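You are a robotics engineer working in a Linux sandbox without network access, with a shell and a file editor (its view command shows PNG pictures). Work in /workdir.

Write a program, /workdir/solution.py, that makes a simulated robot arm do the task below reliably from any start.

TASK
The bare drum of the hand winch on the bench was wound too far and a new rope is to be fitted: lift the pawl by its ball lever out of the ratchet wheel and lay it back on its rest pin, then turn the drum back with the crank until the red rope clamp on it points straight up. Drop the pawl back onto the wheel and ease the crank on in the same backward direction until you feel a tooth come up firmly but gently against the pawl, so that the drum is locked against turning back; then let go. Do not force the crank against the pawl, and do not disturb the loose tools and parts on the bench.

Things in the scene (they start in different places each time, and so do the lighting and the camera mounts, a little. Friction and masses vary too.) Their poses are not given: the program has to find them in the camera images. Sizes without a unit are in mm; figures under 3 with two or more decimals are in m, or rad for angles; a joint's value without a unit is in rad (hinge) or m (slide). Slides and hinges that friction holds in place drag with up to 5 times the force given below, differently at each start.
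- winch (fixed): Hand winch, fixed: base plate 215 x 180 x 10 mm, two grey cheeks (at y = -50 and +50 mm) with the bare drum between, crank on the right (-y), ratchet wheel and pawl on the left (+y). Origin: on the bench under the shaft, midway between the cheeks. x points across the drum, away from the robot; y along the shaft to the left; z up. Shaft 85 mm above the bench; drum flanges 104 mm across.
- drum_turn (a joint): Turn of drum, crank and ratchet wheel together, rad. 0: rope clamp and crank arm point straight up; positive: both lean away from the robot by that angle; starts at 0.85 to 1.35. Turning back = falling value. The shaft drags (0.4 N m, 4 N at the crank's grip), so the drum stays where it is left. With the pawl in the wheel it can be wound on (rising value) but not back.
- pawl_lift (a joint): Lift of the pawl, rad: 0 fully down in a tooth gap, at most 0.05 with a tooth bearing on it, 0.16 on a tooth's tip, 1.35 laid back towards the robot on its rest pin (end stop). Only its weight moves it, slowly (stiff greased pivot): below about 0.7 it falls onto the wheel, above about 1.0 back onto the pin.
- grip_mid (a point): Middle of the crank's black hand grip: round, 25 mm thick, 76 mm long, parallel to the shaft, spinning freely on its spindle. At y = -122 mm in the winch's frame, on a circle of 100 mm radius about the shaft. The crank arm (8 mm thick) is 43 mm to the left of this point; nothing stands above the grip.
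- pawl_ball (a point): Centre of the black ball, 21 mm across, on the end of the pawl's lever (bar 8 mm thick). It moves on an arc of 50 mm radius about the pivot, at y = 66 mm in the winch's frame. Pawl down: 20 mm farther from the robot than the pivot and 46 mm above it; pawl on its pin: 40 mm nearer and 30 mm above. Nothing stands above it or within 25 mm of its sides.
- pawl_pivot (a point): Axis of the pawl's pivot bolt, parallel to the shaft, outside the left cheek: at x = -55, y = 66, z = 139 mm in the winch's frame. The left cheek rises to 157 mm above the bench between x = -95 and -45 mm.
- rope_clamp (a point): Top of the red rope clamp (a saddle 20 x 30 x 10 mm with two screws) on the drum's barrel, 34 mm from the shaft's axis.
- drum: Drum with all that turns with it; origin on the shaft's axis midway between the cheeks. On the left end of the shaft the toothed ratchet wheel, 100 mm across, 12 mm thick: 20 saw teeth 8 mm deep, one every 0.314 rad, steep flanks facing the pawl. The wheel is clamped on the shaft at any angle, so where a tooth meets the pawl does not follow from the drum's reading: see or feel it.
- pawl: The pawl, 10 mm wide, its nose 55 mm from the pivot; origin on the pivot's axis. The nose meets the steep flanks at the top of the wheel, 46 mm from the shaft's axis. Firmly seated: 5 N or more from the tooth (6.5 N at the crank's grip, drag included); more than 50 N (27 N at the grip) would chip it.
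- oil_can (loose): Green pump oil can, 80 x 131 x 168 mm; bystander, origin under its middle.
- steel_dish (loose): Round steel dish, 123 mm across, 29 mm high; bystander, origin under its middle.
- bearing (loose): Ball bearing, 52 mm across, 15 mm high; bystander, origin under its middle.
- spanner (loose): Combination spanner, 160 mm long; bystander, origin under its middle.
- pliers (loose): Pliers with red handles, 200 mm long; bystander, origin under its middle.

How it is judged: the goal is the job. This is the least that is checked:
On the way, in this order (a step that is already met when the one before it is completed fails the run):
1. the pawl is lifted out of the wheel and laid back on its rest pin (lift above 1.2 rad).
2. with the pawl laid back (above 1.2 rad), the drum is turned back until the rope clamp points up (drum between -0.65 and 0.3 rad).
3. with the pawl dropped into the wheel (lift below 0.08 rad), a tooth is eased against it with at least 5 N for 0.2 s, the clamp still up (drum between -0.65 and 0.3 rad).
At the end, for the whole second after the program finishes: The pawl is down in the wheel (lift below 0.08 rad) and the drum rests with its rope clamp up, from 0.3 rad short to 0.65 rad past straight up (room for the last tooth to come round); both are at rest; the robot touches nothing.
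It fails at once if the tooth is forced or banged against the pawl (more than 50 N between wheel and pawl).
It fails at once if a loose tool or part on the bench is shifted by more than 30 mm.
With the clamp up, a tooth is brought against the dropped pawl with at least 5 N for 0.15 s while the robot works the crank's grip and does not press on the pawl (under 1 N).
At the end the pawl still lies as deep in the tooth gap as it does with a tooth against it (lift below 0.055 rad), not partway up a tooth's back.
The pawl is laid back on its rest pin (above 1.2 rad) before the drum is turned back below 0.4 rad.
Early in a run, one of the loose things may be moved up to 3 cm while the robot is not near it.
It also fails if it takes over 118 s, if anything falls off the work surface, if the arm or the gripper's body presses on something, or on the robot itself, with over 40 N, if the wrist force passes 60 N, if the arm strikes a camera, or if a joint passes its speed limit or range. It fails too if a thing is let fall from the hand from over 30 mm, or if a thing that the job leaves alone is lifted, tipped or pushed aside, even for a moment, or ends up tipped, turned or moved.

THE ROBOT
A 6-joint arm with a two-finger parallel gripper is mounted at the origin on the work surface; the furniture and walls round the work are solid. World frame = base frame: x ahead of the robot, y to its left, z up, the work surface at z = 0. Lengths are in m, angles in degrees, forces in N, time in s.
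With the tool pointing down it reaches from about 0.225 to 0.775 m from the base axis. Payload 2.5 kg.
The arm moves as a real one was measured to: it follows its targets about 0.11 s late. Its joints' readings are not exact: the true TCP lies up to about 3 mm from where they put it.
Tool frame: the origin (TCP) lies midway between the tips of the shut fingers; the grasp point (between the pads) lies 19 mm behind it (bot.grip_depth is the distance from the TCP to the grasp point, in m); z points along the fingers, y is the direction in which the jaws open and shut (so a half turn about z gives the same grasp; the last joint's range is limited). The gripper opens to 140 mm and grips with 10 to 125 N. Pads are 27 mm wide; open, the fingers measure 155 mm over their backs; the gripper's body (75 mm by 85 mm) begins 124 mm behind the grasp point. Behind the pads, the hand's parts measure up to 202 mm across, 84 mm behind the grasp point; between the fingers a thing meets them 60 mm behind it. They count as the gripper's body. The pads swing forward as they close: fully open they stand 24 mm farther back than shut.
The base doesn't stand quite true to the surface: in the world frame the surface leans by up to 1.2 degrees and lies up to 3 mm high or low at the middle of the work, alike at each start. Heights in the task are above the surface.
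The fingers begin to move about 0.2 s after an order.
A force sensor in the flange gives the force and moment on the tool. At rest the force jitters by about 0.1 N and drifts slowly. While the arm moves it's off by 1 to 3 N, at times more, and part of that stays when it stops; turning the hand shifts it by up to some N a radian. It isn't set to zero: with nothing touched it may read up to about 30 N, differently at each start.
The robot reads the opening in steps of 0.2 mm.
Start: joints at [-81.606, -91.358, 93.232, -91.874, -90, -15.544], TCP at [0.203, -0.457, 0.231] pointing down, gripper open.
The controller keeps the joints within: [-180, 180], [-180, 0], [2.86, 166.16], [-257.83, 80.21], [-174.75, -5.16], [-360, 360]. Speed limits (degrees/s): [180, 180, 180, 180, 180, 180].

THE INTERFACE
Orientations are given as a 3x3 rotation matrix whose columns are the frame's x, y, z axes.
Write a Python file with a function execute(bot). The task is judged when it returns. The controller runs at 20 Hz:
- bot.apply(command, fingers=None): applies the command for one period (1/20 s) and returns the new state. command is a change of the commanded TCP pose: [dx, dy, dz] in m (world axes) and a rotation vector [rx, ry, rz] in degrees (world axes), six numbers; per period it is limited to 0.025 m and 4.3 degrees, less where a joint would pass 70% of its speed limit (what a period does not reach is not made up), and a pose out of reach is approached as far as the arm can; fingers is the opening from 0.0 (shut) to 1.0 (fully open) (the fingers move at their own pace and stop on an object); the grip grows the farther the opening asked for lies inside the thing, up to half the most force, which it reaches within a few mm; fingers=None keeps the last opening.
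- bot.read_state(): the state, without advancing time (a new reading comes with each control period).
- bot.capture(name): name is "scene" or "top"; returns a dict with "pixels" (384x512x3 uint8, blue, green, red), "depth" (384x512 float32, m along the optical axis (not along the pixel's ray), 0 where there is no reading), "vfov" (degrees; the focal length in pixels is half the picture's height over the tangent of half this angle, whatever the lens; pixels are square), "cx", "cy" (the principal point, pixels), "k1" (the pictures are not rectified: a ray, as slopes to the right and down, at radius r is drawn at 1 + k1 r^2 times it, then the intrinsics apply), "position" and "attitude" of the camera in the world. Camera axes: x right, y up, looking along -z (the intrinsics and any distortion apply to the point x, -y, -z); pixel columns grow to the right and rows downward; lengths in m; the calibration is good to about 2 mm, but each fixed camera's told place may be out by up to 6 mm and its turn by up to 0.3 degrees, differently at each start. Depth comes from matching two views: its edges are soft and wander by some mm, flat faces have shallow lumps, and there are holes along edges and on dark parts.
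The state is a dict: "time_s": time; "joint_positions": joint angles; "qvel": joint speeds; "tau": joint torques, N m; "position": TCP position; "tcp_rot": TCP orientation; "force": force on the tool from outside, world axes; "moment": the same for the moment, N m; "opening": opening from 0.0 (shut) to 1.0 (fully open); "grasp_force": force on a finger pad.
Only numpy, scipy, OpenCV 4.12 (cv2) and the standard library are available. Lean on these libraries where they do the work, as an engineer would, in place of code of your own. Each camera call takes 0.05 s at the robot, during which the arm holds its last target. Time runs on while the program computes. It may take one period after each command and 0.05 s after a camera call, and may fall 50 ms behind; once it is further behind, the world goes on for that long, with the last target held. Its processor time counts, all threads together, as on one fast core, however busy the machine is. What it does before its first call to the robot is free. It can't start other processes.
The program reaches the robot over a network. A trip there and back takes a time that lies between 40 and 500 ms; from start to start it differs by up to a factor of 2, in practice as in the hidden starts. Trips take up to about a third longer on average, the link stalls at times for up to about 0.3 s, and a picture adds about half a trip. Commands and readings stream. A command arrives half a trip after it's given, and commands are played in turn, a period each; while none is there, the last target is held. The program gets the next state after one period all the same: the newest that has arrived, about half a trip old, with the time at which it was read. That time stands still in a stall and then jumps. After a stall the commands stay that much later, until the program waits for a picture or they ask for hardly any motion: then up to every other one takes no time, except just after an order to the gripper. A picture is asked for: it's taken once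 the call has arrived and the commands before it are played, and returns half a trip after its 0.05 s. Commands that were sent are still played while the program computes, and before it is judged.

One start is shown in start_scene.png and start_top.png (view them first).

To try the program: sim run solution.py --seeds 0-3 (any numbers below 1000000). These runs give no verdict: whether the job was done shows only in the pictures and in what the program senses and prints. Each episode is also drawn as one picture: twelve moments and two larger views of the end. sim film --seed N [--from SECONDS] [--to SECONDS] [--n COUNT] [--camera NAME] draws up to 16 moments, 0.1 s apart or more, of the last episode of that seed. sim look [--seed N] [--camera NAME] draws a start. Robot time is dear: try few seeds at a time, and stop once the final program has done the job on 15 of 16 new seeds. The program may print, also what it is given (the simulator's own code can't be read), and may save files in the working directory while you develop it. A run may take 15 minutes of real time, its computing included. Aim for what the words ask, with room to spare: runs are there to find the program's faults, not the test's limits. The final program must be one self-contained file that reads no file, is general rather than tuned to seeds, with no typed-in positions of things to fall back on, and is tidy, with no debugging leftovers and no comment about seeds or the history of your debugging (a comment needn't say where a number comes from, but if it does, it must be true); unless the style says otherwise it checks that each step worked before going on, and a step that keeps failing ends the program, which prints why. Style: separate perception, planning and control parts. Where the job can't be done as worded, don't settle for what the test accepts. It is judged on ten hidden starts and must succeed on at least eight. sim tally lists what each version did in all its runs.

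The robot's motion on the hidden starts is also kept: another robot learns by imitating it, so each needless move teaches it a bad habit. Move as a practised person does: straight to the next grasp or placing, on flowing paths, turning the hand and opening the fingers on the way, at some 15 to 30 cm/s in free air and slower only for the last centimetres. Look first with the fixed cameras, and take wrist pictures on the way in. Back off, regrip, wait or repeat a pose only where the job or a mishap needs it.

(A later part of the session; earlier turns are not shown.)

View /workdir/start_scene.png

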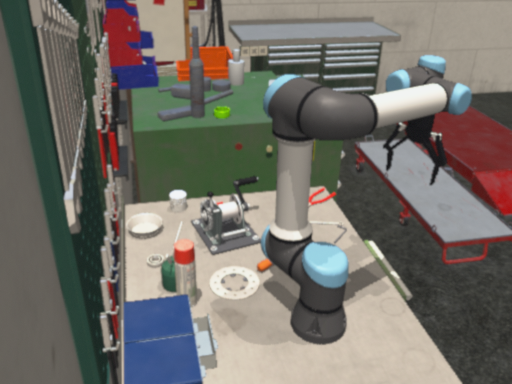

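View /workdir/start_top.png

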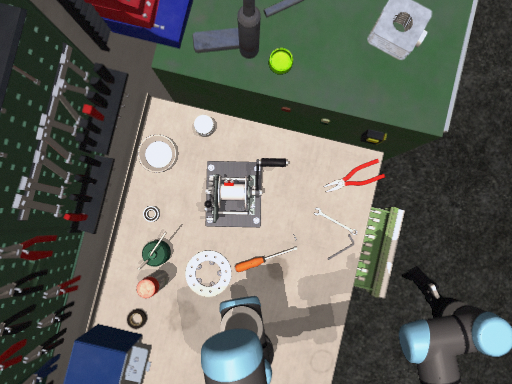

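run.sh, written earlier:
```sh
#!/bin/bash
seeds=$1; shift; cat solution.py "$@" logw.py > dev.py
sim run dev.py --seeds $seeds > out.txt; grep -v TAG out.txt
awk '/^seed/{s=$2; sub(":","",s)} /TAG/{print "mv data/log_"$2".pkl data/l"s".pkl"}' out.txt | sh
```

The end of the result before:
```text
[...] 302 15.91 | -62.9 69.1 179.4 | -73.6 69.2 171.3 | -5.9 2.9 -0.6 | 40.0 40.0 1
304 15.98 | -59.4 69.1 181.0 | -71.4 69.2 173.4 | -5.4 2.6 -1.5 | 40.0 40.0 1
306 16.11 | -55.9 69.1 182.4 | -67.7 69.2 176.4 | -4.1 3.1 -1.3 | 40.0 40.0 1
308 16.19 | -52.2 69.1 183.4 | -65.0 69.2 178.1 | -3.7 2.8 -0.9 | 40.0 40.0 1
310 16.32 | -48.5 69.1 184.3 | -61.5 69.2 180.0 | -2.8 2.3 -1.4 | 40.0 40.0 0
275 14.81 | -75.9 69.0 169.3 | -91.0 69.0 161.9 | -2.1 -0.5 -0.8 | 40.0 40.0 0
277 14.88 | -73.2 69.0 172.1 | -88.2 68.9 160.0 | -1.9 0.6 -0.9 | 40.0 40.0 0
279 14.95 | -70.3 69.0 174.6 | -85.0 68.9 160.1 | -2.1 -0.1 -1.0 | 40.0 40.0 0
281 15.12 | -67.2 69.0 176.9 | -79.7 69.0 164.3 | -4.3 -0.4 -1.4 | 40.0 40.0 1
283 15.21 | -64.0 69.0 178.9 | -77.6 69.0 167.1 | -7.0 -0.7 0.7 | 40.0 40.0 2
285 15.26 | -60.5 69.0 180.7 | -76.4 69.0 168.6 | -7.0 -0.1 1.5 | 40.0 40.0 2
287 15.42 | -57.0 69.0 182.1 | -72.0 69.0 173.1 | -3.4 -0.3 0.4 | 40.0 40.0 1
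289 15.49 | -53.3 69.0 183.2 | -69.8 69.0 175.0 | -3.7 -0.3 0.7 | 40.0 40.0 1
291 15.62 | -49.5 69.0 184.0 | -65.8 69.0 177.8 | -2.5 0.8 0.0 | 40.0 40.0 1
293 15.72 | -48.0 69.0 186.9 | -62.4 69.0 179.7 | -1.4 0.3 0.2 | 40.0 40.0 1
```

```bash
cd /workdir; python3 - <<'E'
import re
from common import *
T=fk([-81.606, -91.358, 93.232, -91.874, -90, -15.544])
f=lambda v:', '.join('%.4f'%x for x in v[:3])
s=open('solution.py').read()
s=re.sub(r"ARM_CAPS = .*","ARM_CAPS = [(1, (%s), 2.0), (3, (%s), 1.0)]"%(f(np.linalg.inv(T[2])@[.2004,.0268,.208,1]),f(np.linalg.inv(T[4])@[.1928,-.314,.6,1])),s)
s=s.replace("WORK_RADIUS = 0.33\n","WORK_RADIUS = 0.33\nGRIP_RIDGE = 0.009  # height over its axis at which the soft depth picture shows the grip's top\n")
s=s.replace("middles[:, 2] + GRIP_RADIUS - np","middles[:, 2] + GRIP_RIDGE - np")
s=s.replace("HAND_STIFFNESS = 5000.0   # N/m, arm and fingers together, along the jaws","ARM_STIFFNESS = 9000.0    # N/m").replace("HAND_STIFFNESS","ARM_STIFFNESS")
a=s.index("    def confirm_grasp"); b=s.index("    def release")
s=s[:a]+'''    def is_held(self):
        return (self.arm.state["grasp_force"] > 20
                and abs(self.arm.opening - 2 * GRIP_RADIUS) < 0.005)

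    def grasp(self):
        self.arm.order_jaws(SQUEEZE_OPENING)
        self.arm.wait_until(self.is_held, "the fingers did not close on the crank's grip")

'''+s[b:]
s=s.replace("        self.turn += give\n","""        if not self.is_held():
            raise StepFailed("the crank's grip slipped from the fingers")
        self.turn += give
""").replace("""                return load
""","""                return
""")
a=s.index("def set_pawl_and"); b=s.index("def execute")
s=s[:a]+'''def set_pawl(arm, crank, look, lift, stroke_end, rest_range):
    """Swing the pawl's lever and go on to the crank, where the arm leaves the pawl in view."""
    low, high = rest_range
    for _ in range(ATTEMPTS):
        arm.follow(route_via_lever(arm.pose, lift, stroke_end, crank.pose()))
        # The pawl sinks slowly, so it gets a few looks before the stroke is repeated.
        for _ in range(6):
            lift = look()
            if low <= lift <= high:
                return
    raise StepFailed(f"the pawl stays at a lift of {lift:.2f} rad")


def turn_clamp_up(crank):
    crank.grasp()
    crank.turn_upright()
    crank.release()


def lock_drum(arm, crank, look):
    """Seat a tooth on the pawl, let go, and check that the pawl lies deep in the gap."""
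    for attempt in range(ATTEMPTS):
        if attempt:
            # What felt like a tooth was drag.
            crank.drag += 3.0
            arm.follow(route_straight(arm.pose, crank.pose(), ARRIVAL_SPEED))
        crank.grasp()
        crank.seat_tooth()
        withdraw(arm, crank)
        if look() < SEATED_LIFT:
            return
    raise StepFailed("the pawl does not lie deep in a tooth gap")


def withdraw(arm, crank):
    crank.release()
    clear = backed_off(arm.pose, max(arm.pose[2] + 0.01, TRAVEL_HEIGHT))
    arm.follow(route_straight(arm.pose, clear, TRAVEL_SPEED))


def do_job(bot):
    view = View(bot.capture("top"))
    register_to_robot(view, bot.read_state()["joint_positions"])
    winch = find_winch(view)
    arm = Arm(bot, winch)
    crank = Crank(arm, find_turn(view, winch))

    def look():
        for _ in range(ATTEMPTS):
            lift = find_lift(View(bot.capture("top"), view.correction), winch)
            if lift is not None:
                return np.clip(lift, 0.0, LIFT_ON_PIN)
        raise StepFailed("the pawl's ball is not in view")

    try:
        set_pawl(arm, crank, look, LIFT_ON_TOOTH / 2, LAID_BACK_LIFT, (1.2, LIFT_ON_PIN))
        turn_clamp_up(crank)
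        set_pawl(arm, crank, look, LIFT_ON_PIN, DROP_LIFT, (0.0, LIFT_ON_TOOTH + 0.1))
        lock_drum(arm, crank, look)
    except StepFailed:
        withdraw(arm, crank)
        raise


'''+s[b:]
s=s.replace("        do_job(bot)\n","        do_job(bot)\n        print(\"The clamp is up and the drum is locked on its pawl.\")\n")
a=s.index("def route_away"); b=s.index("def trajectory")
s=s[:a]+'''def route_straight(start, goal, speed):
    return [(pose, speed) for pose in np.linspace(start, goal, 3)]


'''+s[b:]
s=s.replace("LIFT_ON_PIN = 1.35\n","LIFT_ON_TOOTH = 0.16\nLIFT_ON_PIN = 1.35\n").replace("ATTEMPTS = 3\n","SEATED_LIFT = 0.10        # most that the camera reads for a pawl deep in a gap\nATTEMPTS = 3\n")
open('solution.py','w').write(s)
E
./run.sh 13-17; python3 show.py 13 14 15 16 17; python3 st.py 13 14 15 16 17
```

View /workdir/pics/p.png

View /workdir/pics/c.png

```text
seed 13: stopped at 7.59 s: the arm or the gripper's body pressed on something with over 40 N (gripper body on cabinet_a_c15) (7.59 s)
  peaks (forces smoothed over 0.04 s; joint_speed as a share of its limit): {'wrist_N': 37.45, 'joint_speed': 0.37}
seed 14: ran (25.55 s)
  peaks (forces smoothed over 0.04 s; joint_speed as a share of its limit): {'wrist_N': 20.5, 'joint_speed': 0.38}
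  printed:
    The clamp is up and the drum is locked on its pawl.
seed 15: ran (30.57 s)
  peaks (forces smoothed over 0.04 s; joint_speed as a share of its limit): {'wrist_N': 12.74, 'joint_speed': 0.32}
  printed:
    The clamp is up and the drum is locked on its pawl.
seed 16: ran (30.26 s)
  peaks (forces smoothed over 0.04 s; joint_speed as a share of its limit): {'wrist_N': 18.94, 'joint_speed': 0.31}
  printed:
    The clamp is up and the drum is locked on its pawl.
seed 17: ran (31.69 s)
  peaks (forces smoothed over 0.04 s; joint_speed as a share of its limit): {'wrist_N': 18.11, 'joint_speed': 0.35}
  printed:
    The clamp is up and the drum is locked on its pawl.
seed 13 drawn, picture: /workdir/pics/film_31_13.png
seed 14 drawn, picture: /workdir/pics/film_31_14.png
seed 15 drawn, picture: /workdir/pics/film_31_15.png
seed 16 drawn, picture: /workdir/pics/film_31_16.png
seed 17 drawn, picture: /workdir/pics/film_31_17.png
5 run
Traceback (most recent call last):
  File "/workdir/show.py", line 16, in <module>
    d=load(s); H=330; im=np.full((H,1600,3),255,'u1'); k=1600/(d['t'][-1]+.5)
  File "/workdir/show.py", line 4, in load
    s0,rows,caps=pickle.load(open(f'data/l{s}.pkl','rb'))
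                             ~~~~^^^^^^^^^^^^^^^^^^^^^^^
FileNotFoundError: [Errno 2] No such file or directory: 'data/l13.pkl'
Traceback (most recent call last):
  File "/workdir/st.py", line 8, in <module>
    d=load(s); w=d['w']; held=d['gf']>30; e=np.diff(held.astype(int)); a=np.nonzero(e>0)[0]; b=np.nonzero(e<0)[0]
  File "/workdir/show.py", line 4, in load
    s0,rows,caps=pickle.load(open(f'data/l{s}.pkl','rb'))
                             ~~~~^^^^^^^^^^^^^^^^^^^^^^^
FileNotFoundError: [Errno 2] No such file or directory: 'data/l13.pkl'
```

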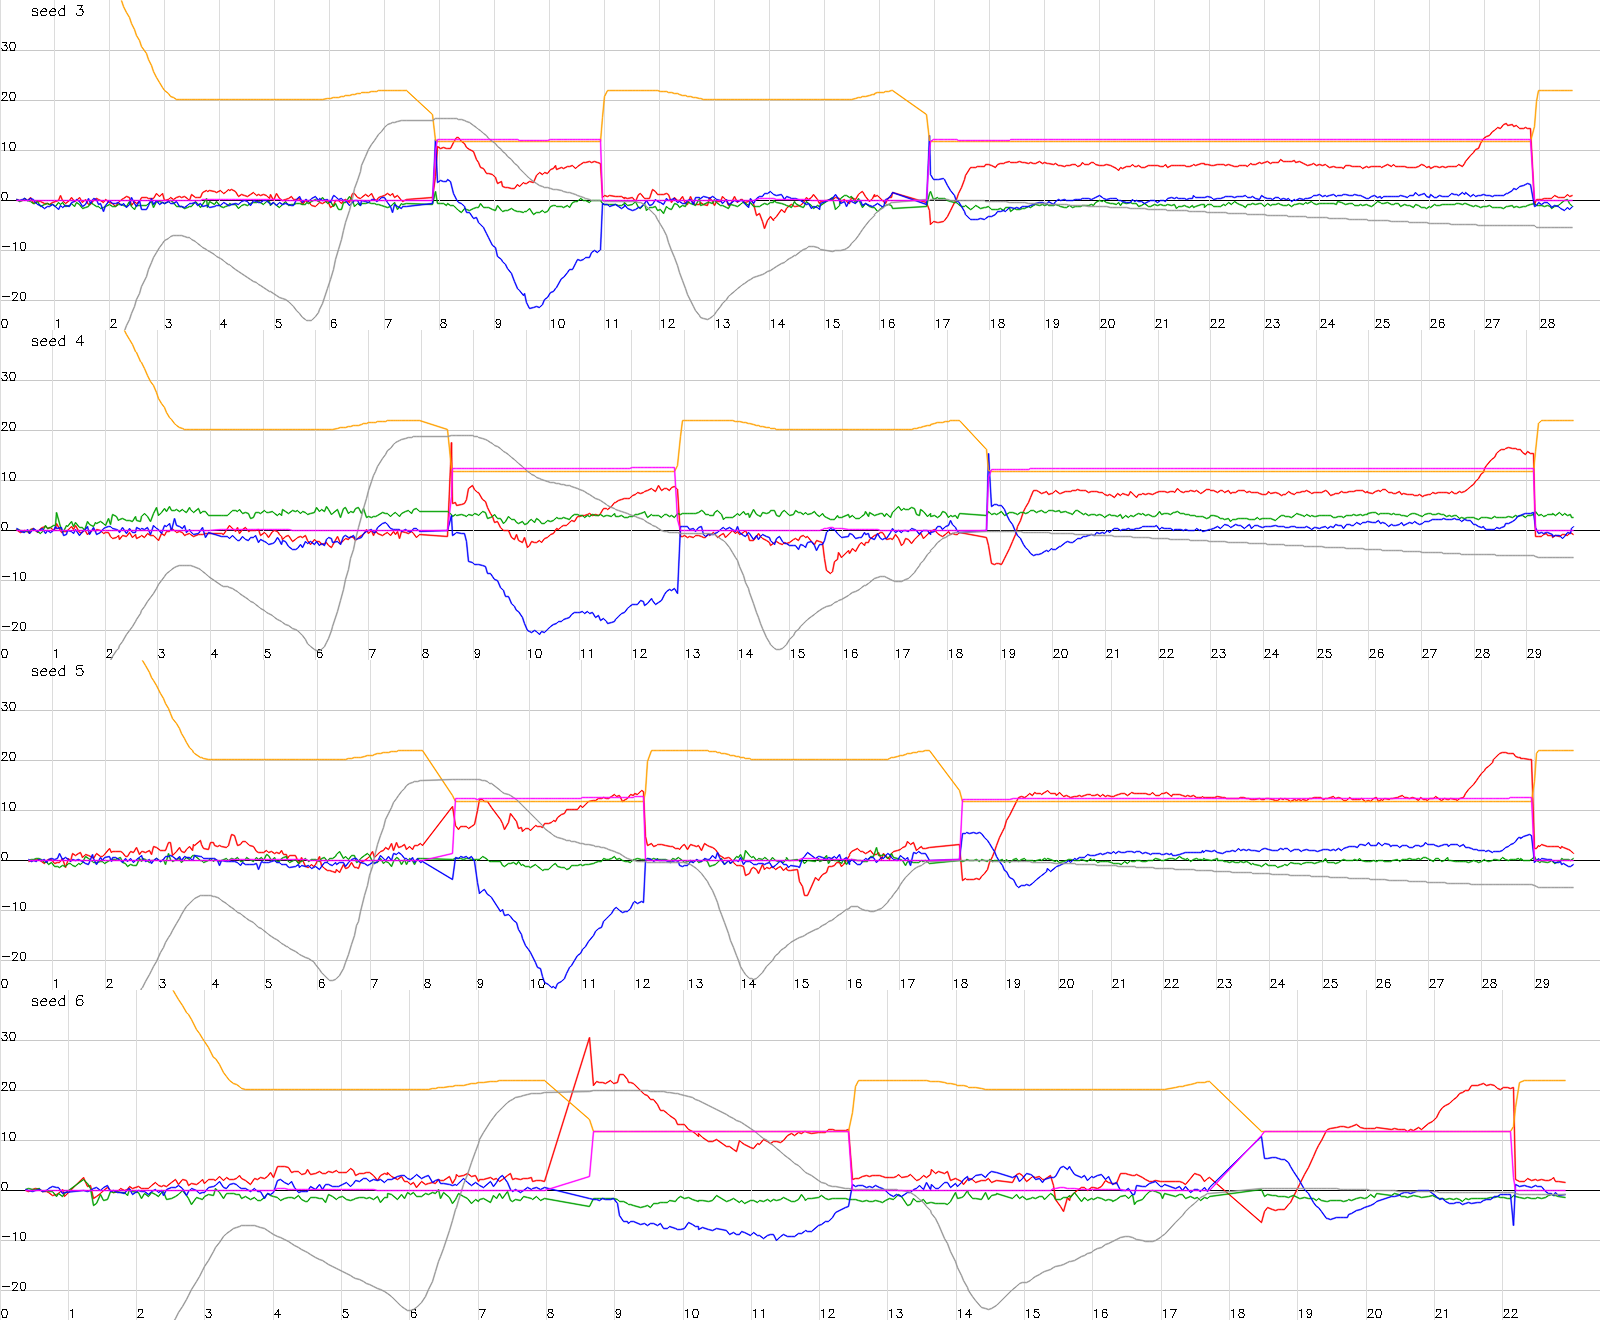

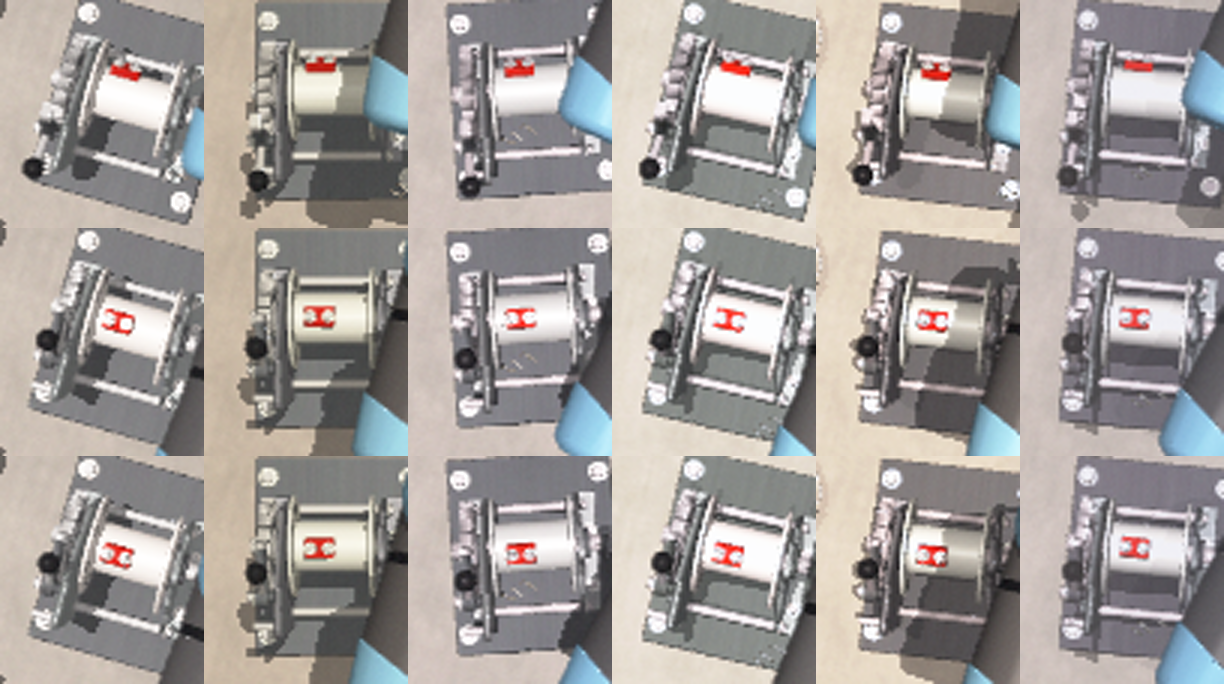

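```bash
cd /workdir; python3 show.py 14 15 16 17; python3 st.py 14 15 16 17; cat > cab.py <<'E'
from solution import *
import pickle
im=np.full((1000,1400,3),255,'u1')
for i in range(20):
    d=pickle.load(open(f'data/s{i}.pkl','rb')); v=View(d['top'][0]); register_to_robot(v,d['state']['joint_positions']); w=find_winch(v); th=find_turn(v,w)
    Pw=v.points(v.depth>0); P=w.from_world(Pw); g=grip_point(th); m=(abs(P[:,1]-g[1])<.03)&(P[:,0]>g[0]+.025)&(P[:,2]>.15)
    print(i,'%.3f %.3f yaw %.2f th %.2f'%(w.x,w.y,w.yaw,th),'grip',w.to_world(g).round(3),'gap',(np.percentile(P[m,0]-g[0],[0,1,3])*1000).round())
    if i==13:
        for p in P[abs(P[:,1]-g[1])<.05]: cv2.circle(im,(int(200+p[0]*1500),int(900-p[2]*1500)),1,(0,0,0))
        for p in Pw[(Pw[:,2]>.1)]: cv2.circle(im,(int(1000-p[1]*1000),int(1000-p[0]*1000)),1,(255,0,0) if p[2]<.28 else (0,200,0) if p[2]<.32 else (0,0,255)) if abs(p[1])<.4 and p[0]>.4 else 0
cv2.imwrite('pics/cab.png',im)
E
python3 cab.py
```

View /workdir/pics/cab.png

View /workdir/pics/p.png

View /workdir/pics/film_31_13.png

```text
14 xy 0.57 0.01 yaw 0.22 th 1.16 | 0.12(0.57/0.14) 1.36(0.71/0.01) 0.02(0.58/0.13) 0.02(0.61/0.13) 0.03(0.61/0.13)
     grasp F [-9.9  0.8  2.1] max|F| 13.1 end F [10.4  1.5  5.8] pos [  -0.3 -121.9  166.2] t 11.7
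     grasp F [ 3.  -0.1  1.2] max|F| 20.7 end F [20.6 -0.3 -0.4] pos [  -5.2 -122.2  165.3] t 21.9
15 xy 0.56 0.08 yaw -0.27 th 1.13 | 0.07(0.45/0.03) 1.35(0.55/0.03) 0.12(0.44/0.02) 0.03(0.45/0.03) 0.03(0.45/0.03)
     grasp F [ 5.6  0.5 -0.2] max|F| 12.4 end F [ 4.3 -0.9 -1. ] pos [   0.8 -122.1  166.4] t 11.8
     grasp F [-1.3 -0.6  4. ] max|F| 15.3 end F [12.   0.7  1.9] pos [ -20.4 -122.   164.2] t 27.2
16 xy 0.55 0.02 yaw -0.09 th 1.15 | 0.04(0.73/0.27) 1.39(0.66/0.16) 0.11(0.74/0.22) -0.00(0.76/0.30) -0.00(0.76/0.30)
     grasp F [-3.7  0.   1.9] max|F| 11.1 end F [8.6 0.2 5.7] pos [ 1.000e-01 -1.222e+02  1.670e+02] t 11.7
     grasp F [2.2 0.3 2.7] max|F| 19.6 end F [18.2  0.7  2.5] pos [ -19.2 -122.1  164.5] t 26.7
17 xy 0.54 0.08 yaw 0.29 th 1.13 | 0.09(0.47/0.09) 1.36(0.54/0.07) 0.14(0.46/0.07) 0.05(0.45/0.09) 0.04(0.44/0.09)
     grasp F [-4.7  0.8  1.9] max|F| 17.1 end F [10.2  0.   3.1] pos [-1.000e-01 -1.223e+02  1.663e+02] t 11.4
     grasp F [2.8 0.7 1.5] max|F| 19.0 end F [18.2  0.2  3.7] pos [ -25.5 -122.4  162.6] t 28.4
0 0.542 0.072 yaw -0.27 th 1.03 grip [ 0.592 -0.069  0.137] gap [155. 158. 159.]
1 0.569 0.082 yaw -0.02 th 0.98 grip [ 0.649 -0.041  0.141] gap [108. 110. 113.]
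2 0.530 0.003 yaw -0.24 th 1.16 grip [ 0.589 -0.137  0.125] gap [139. 142. 145.]
3 0.515 -0.005 yaw 0.06 th 0.88 grip [ 0.599 -0.122  0.149] gap [135. 138. 141.]
4 0.578 0.032 yaw -0.26 th 1.17 grip [ 0.636 -0.109  0.124] gap [102. 105. 108.]
5 0.567 0.072 yaw -0.13 th 0.88 grip [ 0.627 -0.059  0.149] gap [122. 124. 127.]
6 0.549 0.011 yaw -0.07 th 1.34 grip [ 0.637 -0.118  0.108] gap [ 98. 100. 102.]
7 0.555 0.088 yaw -0.16 th 1.00 grip [ 0.618 -0.046  0.139] gap [136. 138. 140.]
8 0.517 0.045 yaw -0.22 th 0.99 grip [ 0.571 -0.092  0.14 ] gap [166. 170. 172.]
9 0.561 -0.028 yaw -0.19 th 1.25 grip [ 0.631 -0.166  0.117] gap [96. 98. 99.]
10 0.578 -0.008 yaw -0.21 th 1.11 grip [ 0.641 -0.146  0.129] gap [89. 90. 92.]
11 0.518 0.031 yaw -0.28 th 0.94 grip [ 0.562 -0.109  0.144] gap [176. 179. 179.]
12 0.540 -0.008 yaw 0.09 th 1.25 grip [ 0.645 -0.121  0.117] gap [92. 96. 99.]
13 0.579 -0.022 yaw 0.03 th 1.22 grip [ 0.676 -0.141  0.12 ] gap [53. 55. 57.]
14 0.569 0.014 yaw 0.22 th 1.16 grip [ 0.685 -0.085  0.125] gap [59. 63. 66.]
15 0.559 0.078 yaw -0.27 th 1.13 grip [ 0.613 -0.063  0.128] gap [135. 138. 140.]
16 0.551 0.022 yaw -0.09 th 1.15 grip [ 0.631 -0.108  0.126] gap [112. 114. 115.]
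17 0.536 0.082 yaw 0.29 th 1.13 grip [ 0.658 -0.008  0.128] gap [114. 120. 125.]
18 0.579 0.096 yaw 0.13 th 1.16 grip [ 0.686 -0.013  0.125] gap [81. 83. 86.]
19 0.540 0.095 yaw -0.26 th 1.02 grip [ 0.591 -0.045  0.138] gap [162. 165. 167.]
```

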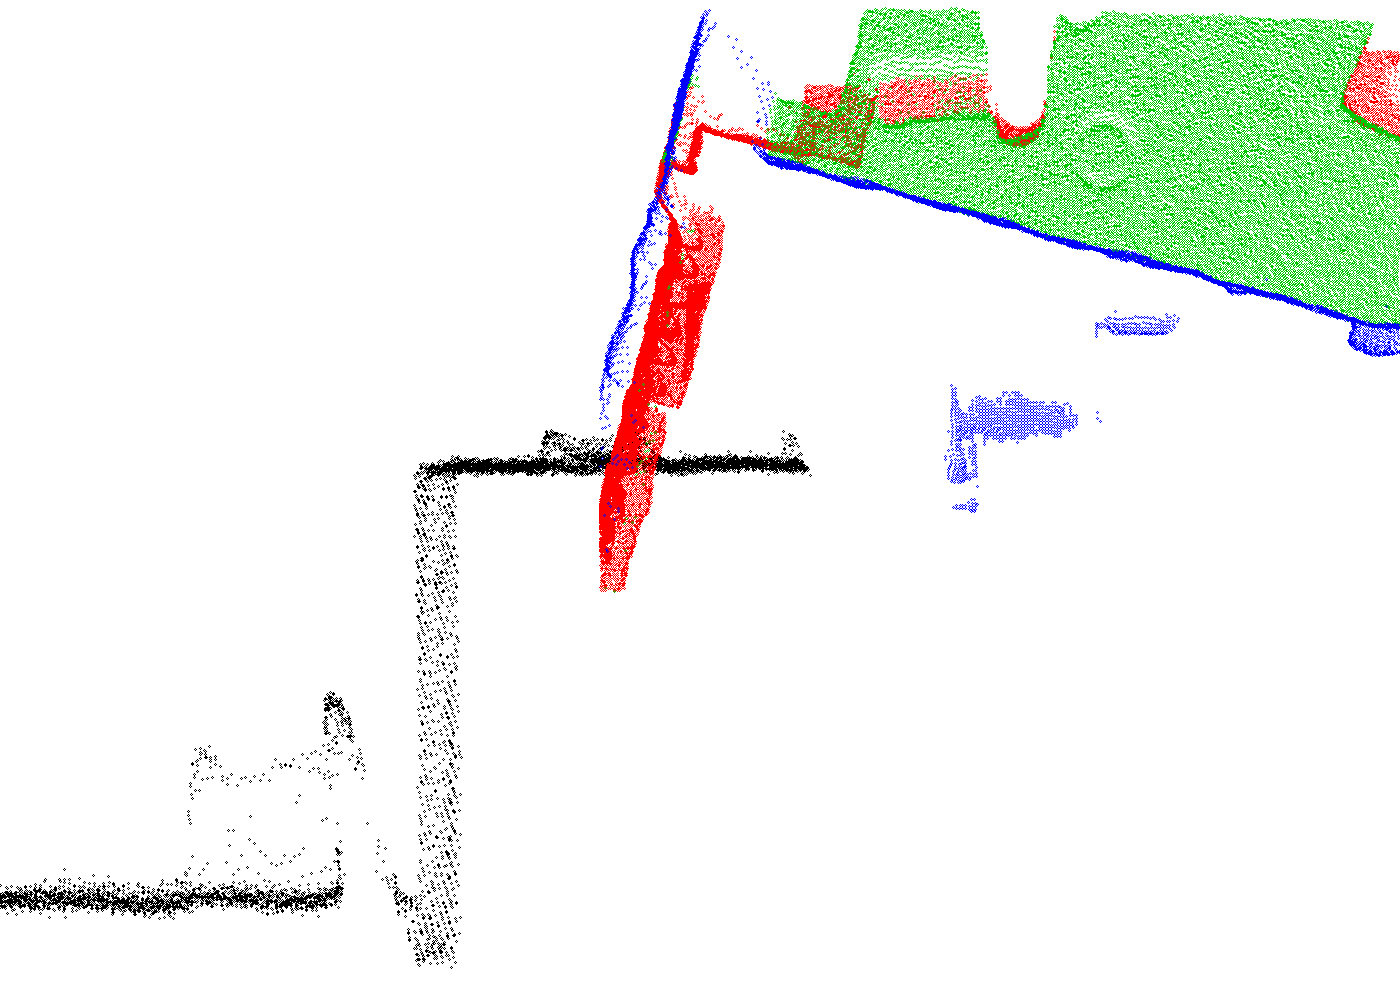

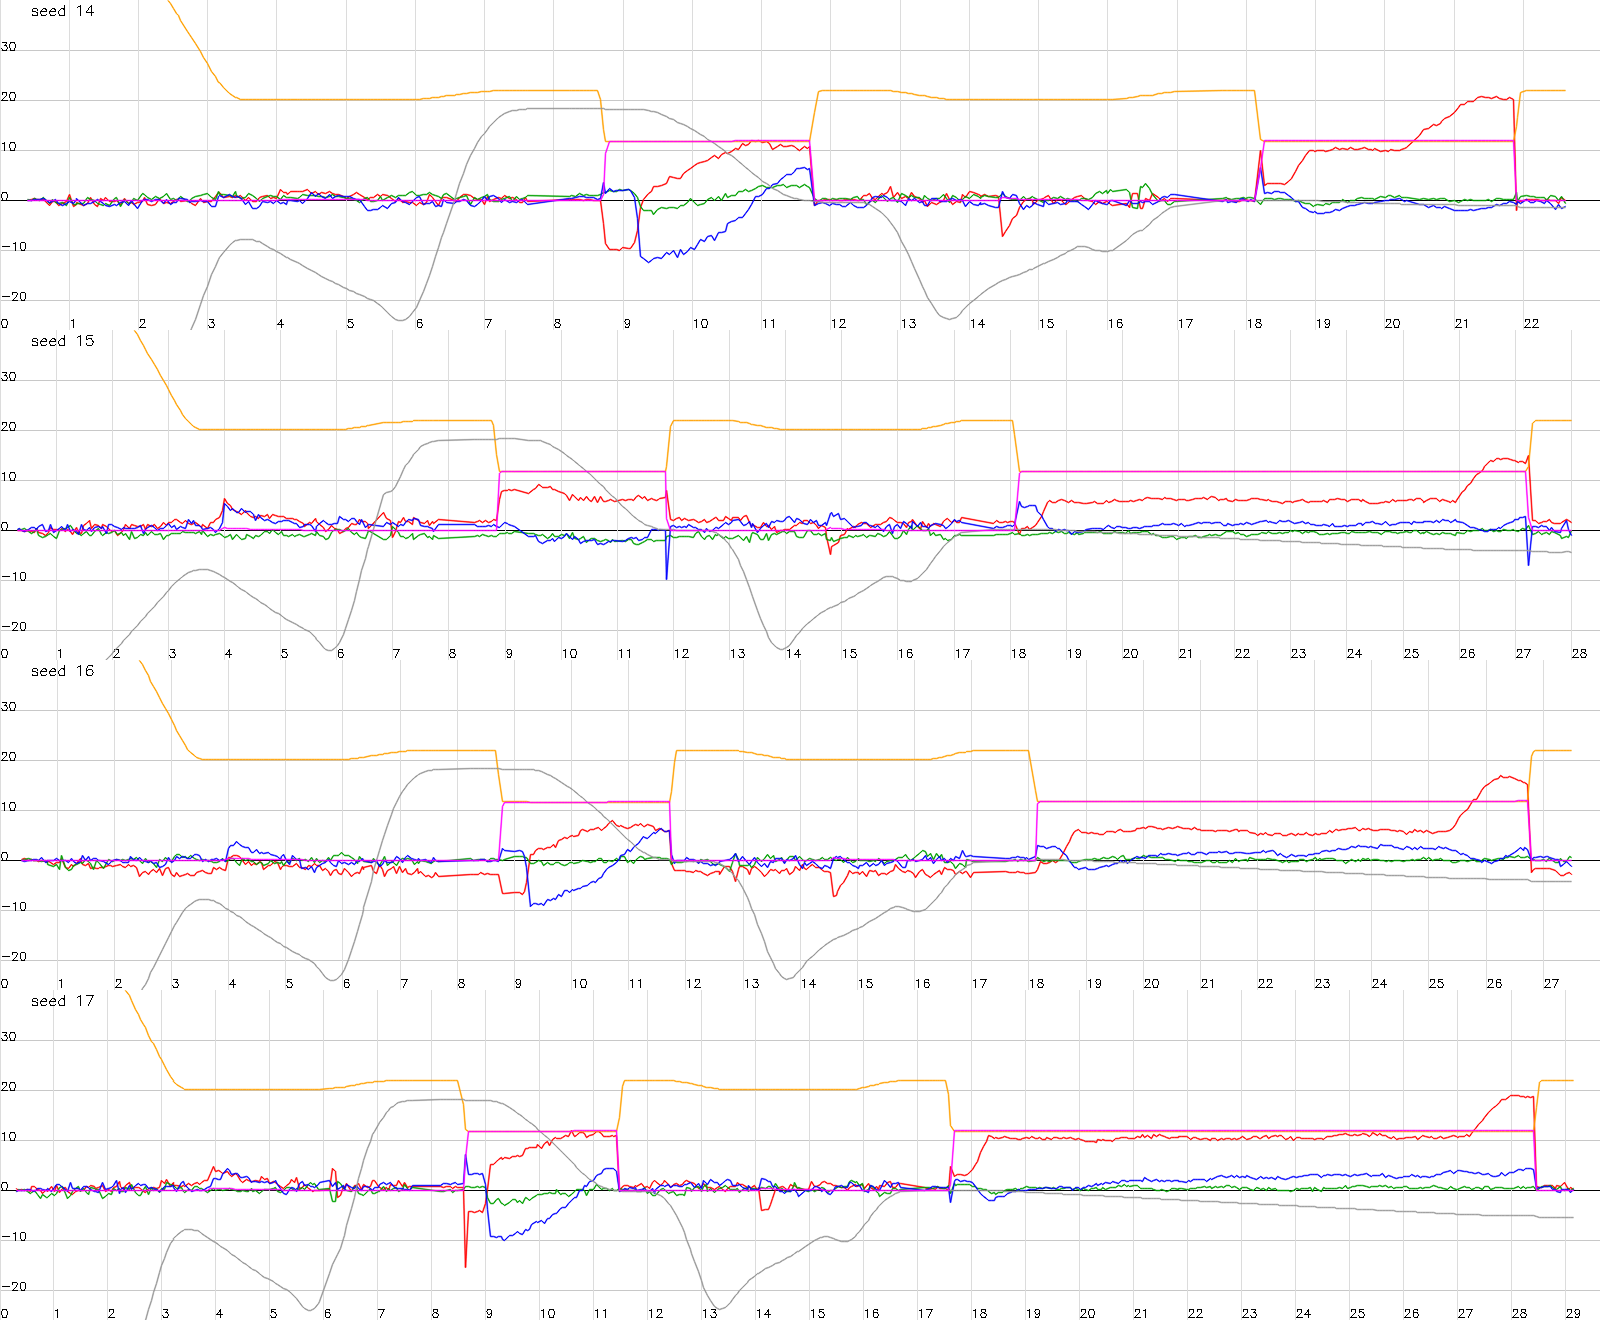

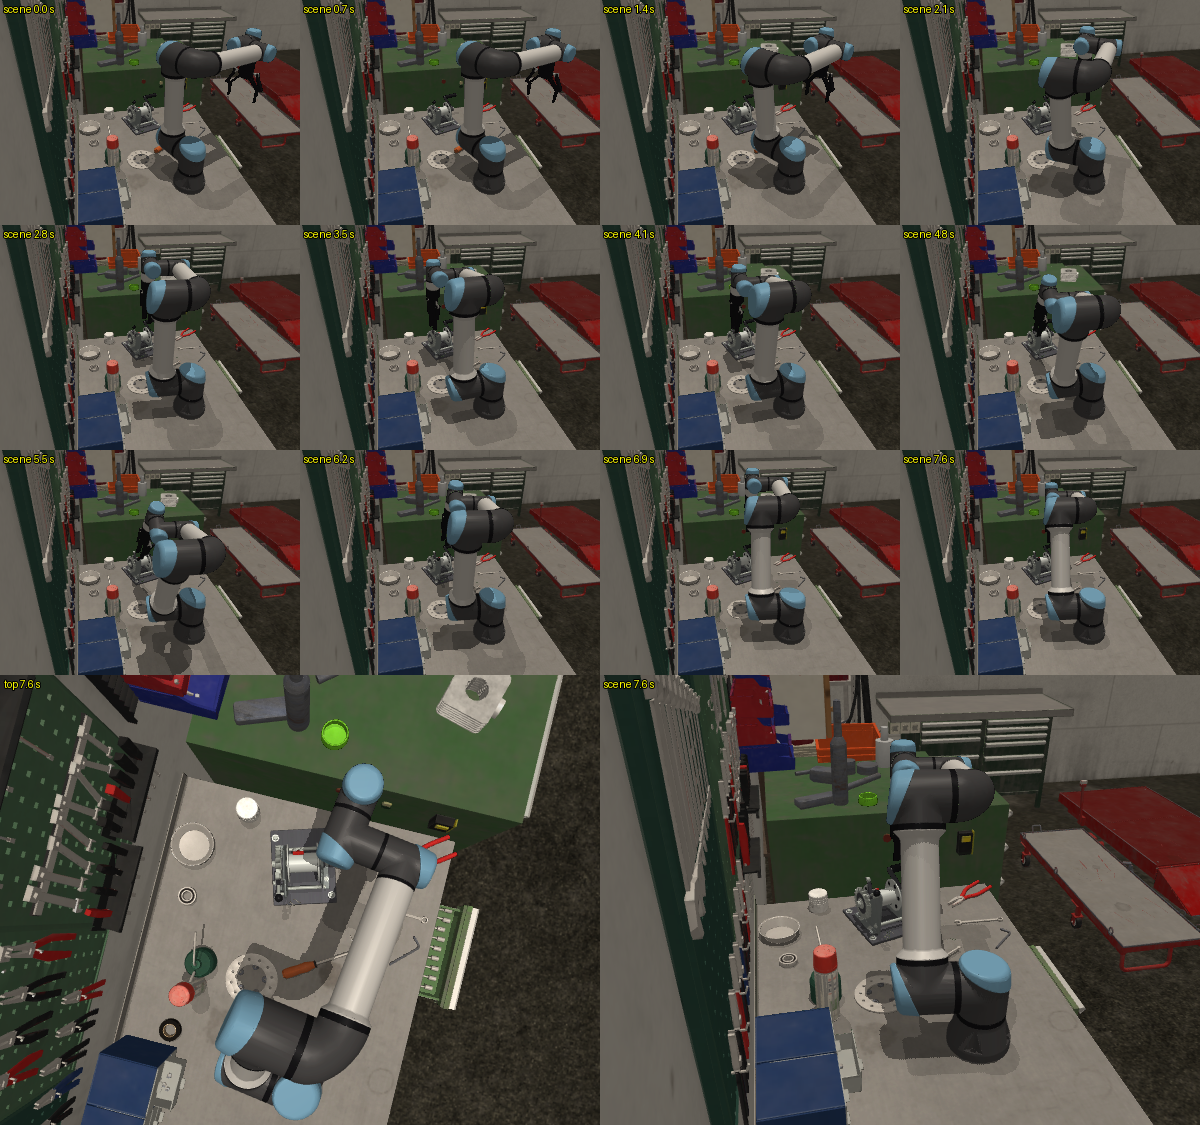

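```bash
cd /workdir; cp solution.py old.py; python3 - <<'E'
s=open('solution.py').read()
def rep(a,b):
    global s
    assert s.count(a)==1,a
    s=s.replace(a,b)
def between(a,b,t):
    global s
    s=s[:s.index(a)]+t+s[s.index(b):]
between("    def surface_behind","def in_work_area",'''    def depth_misfit(self, points):
        """How far the measured surface lies from each point along the view; masked in holes."""
        pixels = np.moveaxis(self.project(points), -1, 0)
        measured = ndimage.map_coordinates(self.depth, pixels[::-1], order=0)
        return np.ma.masked_equal(measured, 0) - (points - self.position) @ self.axes[:, 2]

    def cloud(self, stride):
        sparse = np.zeros(self.depth.shape, bool)
        sparse[::stride, ::stride] = True
        return self.points(sparse)


''')
rep('''    sparse = np.zeros(view.depth.shape, bool)
    sparse[::4, ::4] = True
    points = view.points(sparse)
''','''    points = view.cloud(4)
''')
between("def find_turn","def find_lift",'''def find_turn(view, winch):
    """Drum angle at the start, from the height and the dark outline of the crank's grip."""
    turns = np.arange(0.75, 1.45, 0.005)
    length = np.outer(np.linspace(-0.028, 0.028, 19), [0.0, 1.0, 0.0])
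    axes = np.array([grip_point(turn) + length for turn in turns])

    def line(across, up=0.0):
        return winch.to_world(axes + [across, 0.0, up])

    def edge_contrast(side):
        inside, outside = (view.brightness(line(side * (GRIP_RADIUS + margin)))
                           for margin in (-0.003, 0.003))
        return np.log((outside + 10) / (inside + 10)).mean(1)

    ridge = np.hstack([line(across, GRIP_RIDGE) for across in (-0.004, -0.0013, 0.0013, 0.004)])
    misfit = np.abs(np.ma.median(view.depth_misfit(ridge), axis=1)).filled(np.inf)
    scores = (np.maximum(1 - misfit / 0.015, 0)
              + np.maximum(np.minimum(edge_contrast(1), edge_contrast(-1)), 0))
    if scores.max() < 0.4:
        raise StepFailed("the crank's grip is not in view")
    return turns[scores.argmax()]


def room_behind_grip(view, winch, turn):
    """Distance from the grip's axis to whatever stands tall beyond it."""
    points = winch.from_world(view.cloud(2)) - grip_point(turn)
    beyond = points[(points[:, 0] > 0) & (np.abs(points[:, 1]) < 0.025) & (points[:, 2] > 0.03)]
    return np.percentile(beyond[:, 0], 1) if len(beyond) else np.inf


''')
between("def grip_pose","def route_via_lever",'''def crank_tilt(room):
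    """Least lean of the hand that keeps its knuckles off what stands behind the grip."""
    for tilt in CRANK_TILTS:
        if (KNUCKLES @ [np.cos(tilt), -np.sin(tilt)]).max() + KNUCKLE_CLEARANCE < room:
            return tilt
    return CRANK_TILTS[-1]


def grip_pose(point, tilt, grip_depth, opening):
    return hand_pose(point - grip_depth * radial(-tilt), opening, tilt)


''')
rep("DROP_LIFT = 0.40\n","""DROP_LIFT = 0.40
CRANK_TILTS = np.radians(np.arange(12, 36))
# Corners of a finger's back at GRIP_OPENING: (off the hand's axis, behind the grasp point).
KNUCKLES = np.array([[0.050, 0.046], [0.070, 0.090]])
KNUCKLE_CLEARANCE = 0.020
""")
rep("GRIP_OPENING = 0.044","GRIP_OPENING = 0.040")
rep("FREE_OPENING = 0.038 ","FREE_OPENING = 0.037 ")
rep("""arm, turn):
        self.arm, self.turn = arm, turn""","""arm, turn, tilt):
        self.arm, self.turn, self.tilt = arm, turn, tilt""")
rep("        return grip_pose(self.turn, self.arm.bot.grip_depth, self.offset, opening)","""        point = grip_point(self.turn) + self.offset
        return grip_pose(point, self.tilt, self.arm.bot.grip_depth, opening)""")
rep("""    arm = Arm(bot, winch)
    crank = Crank(arm, find_turn(view, winch))""","""    turn = find_turn(view, winch)
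    arm = Arm(bot, winch)
    crank = Crank(arm, turn, crank_tilt(room_behind_grip(view, winch, turn)))""")
open('solution.py','w').write(s)
E
python3 - <<'E'
from solution import *
import old,pickle,time
for i in range(20):
    d=pickle.load(open(f'data/s{i}.pkl','rb')); t=time.process_time(); v=View(d['top'][0]); register_to_robot(v,d['state']['joint_positions']); w=find_winch(v); th=find_turn(v,w); r=room_behind_grip(v,w,th); t=time.process_time()-t
    o=old.find_turn(old.View(d['top'][0],v.correction),w); v.grey[:]=50
    print(i,'%.3f old %.3f depth-only %.3f room %.3f tilt %.0f cpu %.2f'%(th,o,find_turn(v,w),r,np.degrees(crank_tilt(r)),t))
E
time sim look --seed 20 --camera top
```

```text
0 1.025 old 1.025 depth-only 1.025 room 0.158 tilt 12 cpu 0.05
1 0.985 old 0.980 depth-only 0.990 room 0.111 tilt 12 cpu 0.04
2 1.160 old 1.155 depth-only 1.160 room 0.143 tilt 12 cpu 0.04
3 0.875 old 0.880 depth-only 1.040 room 0.140 tilt 12 cpu 0.04
4 1.160 old 1.170 depth-only 1.155 room 0.106 tilt 12 cpu 0.04
5 0.895 old 0.880 depth-only 0.895 room 0.124 tilt 12 cpu 0.04
6 1.320 old 1.335 depth-only 1.320 room 0.101 tilt 12 cpu 0.04
7 0.990 old 0.995 depth-only 0.990 room 0.140 tilt 12 cpu 0.04
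8 0.990 old 0.990 depth-only 1.235 room 0.170 tilt 12 cpu 0.04
9 1.240 old 1.250 depth-only 1.240 room 0.099 tilt 12 cpu 0.04
10 1.110 old 1.110 depth-only 1.110 room 0.091 tilt 12 cpu 0.04
11 0.930 old 0.940 depth-only 0.930 room 0.179 tilt 12 cpu 0.04
12 1.245 old 1.245 depth-only 1.245 room 0.097 tilt 12 cpu 0.04
13 1.205 old 1.215 depth-only 1.210 room 0.056 tilt 20 cpu 0.04
14 1.150 old 1.160 depth-only 1.150 room 0.066 tilt 15 cpu 0.04
15 1.130 old 1.130 depth-only 1.130 room 0.139 tilt 12 cpu 0.04
16 1.135 old 1.145 depth-only 1.135 room 0.114 tilt 12 cpu 0.04
17 1.125 old 1.125 depth-only 1.120 room 0.124 tilt 12 cpu 0.04
18 1.150 old 1.160 depth-only 1.150 room 0.085 tilt 12 cpu 0.04
19 1.020 old 1.015 depth-only 1.025 room 0.165 tilt 12 cpu 0.04
picture: /workdir/pics/look_2.png

real	0m3.600s
user	0m0.029s
sys	0m0.000s
```

```bash
cd /workdir; python3 - <<'E'
s=open('solution.py').read()
a=s.index("    ridge = np.hstack"); b=s.index("    scores = (np.maximum(1 - misfit")
s=s[:a]+'''    # The grip's top is level; its soft edges pass through the same heights on a slope.
    ridge = np.array([line(across, GRIP_RIDGE) for across in (-0.004, -0.0013, 0.0013, 0.004)])
    gaps = np.ma.median(view.depth_misfit(ridge), axis=2)
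    misfit = (np.abs(np.ma.median(gaps, axis=0)) + gaps.std(0)).filled(np.inf)
'''+s[b:]
open('solution.py','w').write(s)
from solution import *
import old,pickle
for i in range(20):
    d=pickle.load(open(f'data/s{i}.pkl','rb')); v=View(d['top'][0]); register_to_robot(v,d['state']['joint_positions']); w=find_winch(v); th=find_turn(v,w)
    o=old.find_turn(old.View(d['top'][0],v.correction),w); v.grey[:]=50
    print(i,'%.3f old %.3f depth-only %.3f'%(th,o,find_turn(v,w)))
E
mkdir -p looks; for s in $(seq 20 67); do p=$(sim look --seed $s --camera top | awk '{print $2}'); cp $p looks/$s.png; done
python3 - <<'E'
import cv2,numpy as np
o=[]
for s in range(20,68):
    im=cv2.resize(cv2.imread(f'looks/{s}.png')[100:230,185:325],None,fx=1.5,fy=1.5); cv2.putText(im,str(s),(3,190),0,.6,(0,0,255),2); o.append(im)
cv2.imwrite('pics/c.png',np.vstack([np.hstack(o[i:i+8]) for i in range(0,48,8)]))
E
```

View /workdir/pics/c.png

```text
0 1.025 old 1.025 depth-only 1.020
1 0.990 old 0.980 depth-only 0.990
2 1.155 old 1.155 depth-only 1.155
3 0.875 old 0.880 depth-only 0.865
4 1.150 old 1.170 depth-only 1.140
5 0.875 old 0.880 depth-only 0.875
6 1.305 old 1.335 depth-only 1.305
7 0.990 old 0.995 depth-only 0.985
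8 0.970 old 0.990 depth-only 0.955
9 1.235 old 1.250 depth-only 1.235
10 1.110 old 1.110 depth-only 1.110
11 0.925 old 0.940 depth-only 0.925
12 1.250 old 1.245 depth-only 1.250
13 1.260 old 1.215 depth-only 1.260
14 1.145 old 1.160 depth-only 1.145
15 1.130 old 1.130 depth-only 1.130
16 1.130 old 1.145 depth-only 1.130
17 1.135 old 1.125 depth-only 1.135
18 1.140 old 1.160 depth-only 1.110
19 1.005 old 1.015 depth-only 1.005
```

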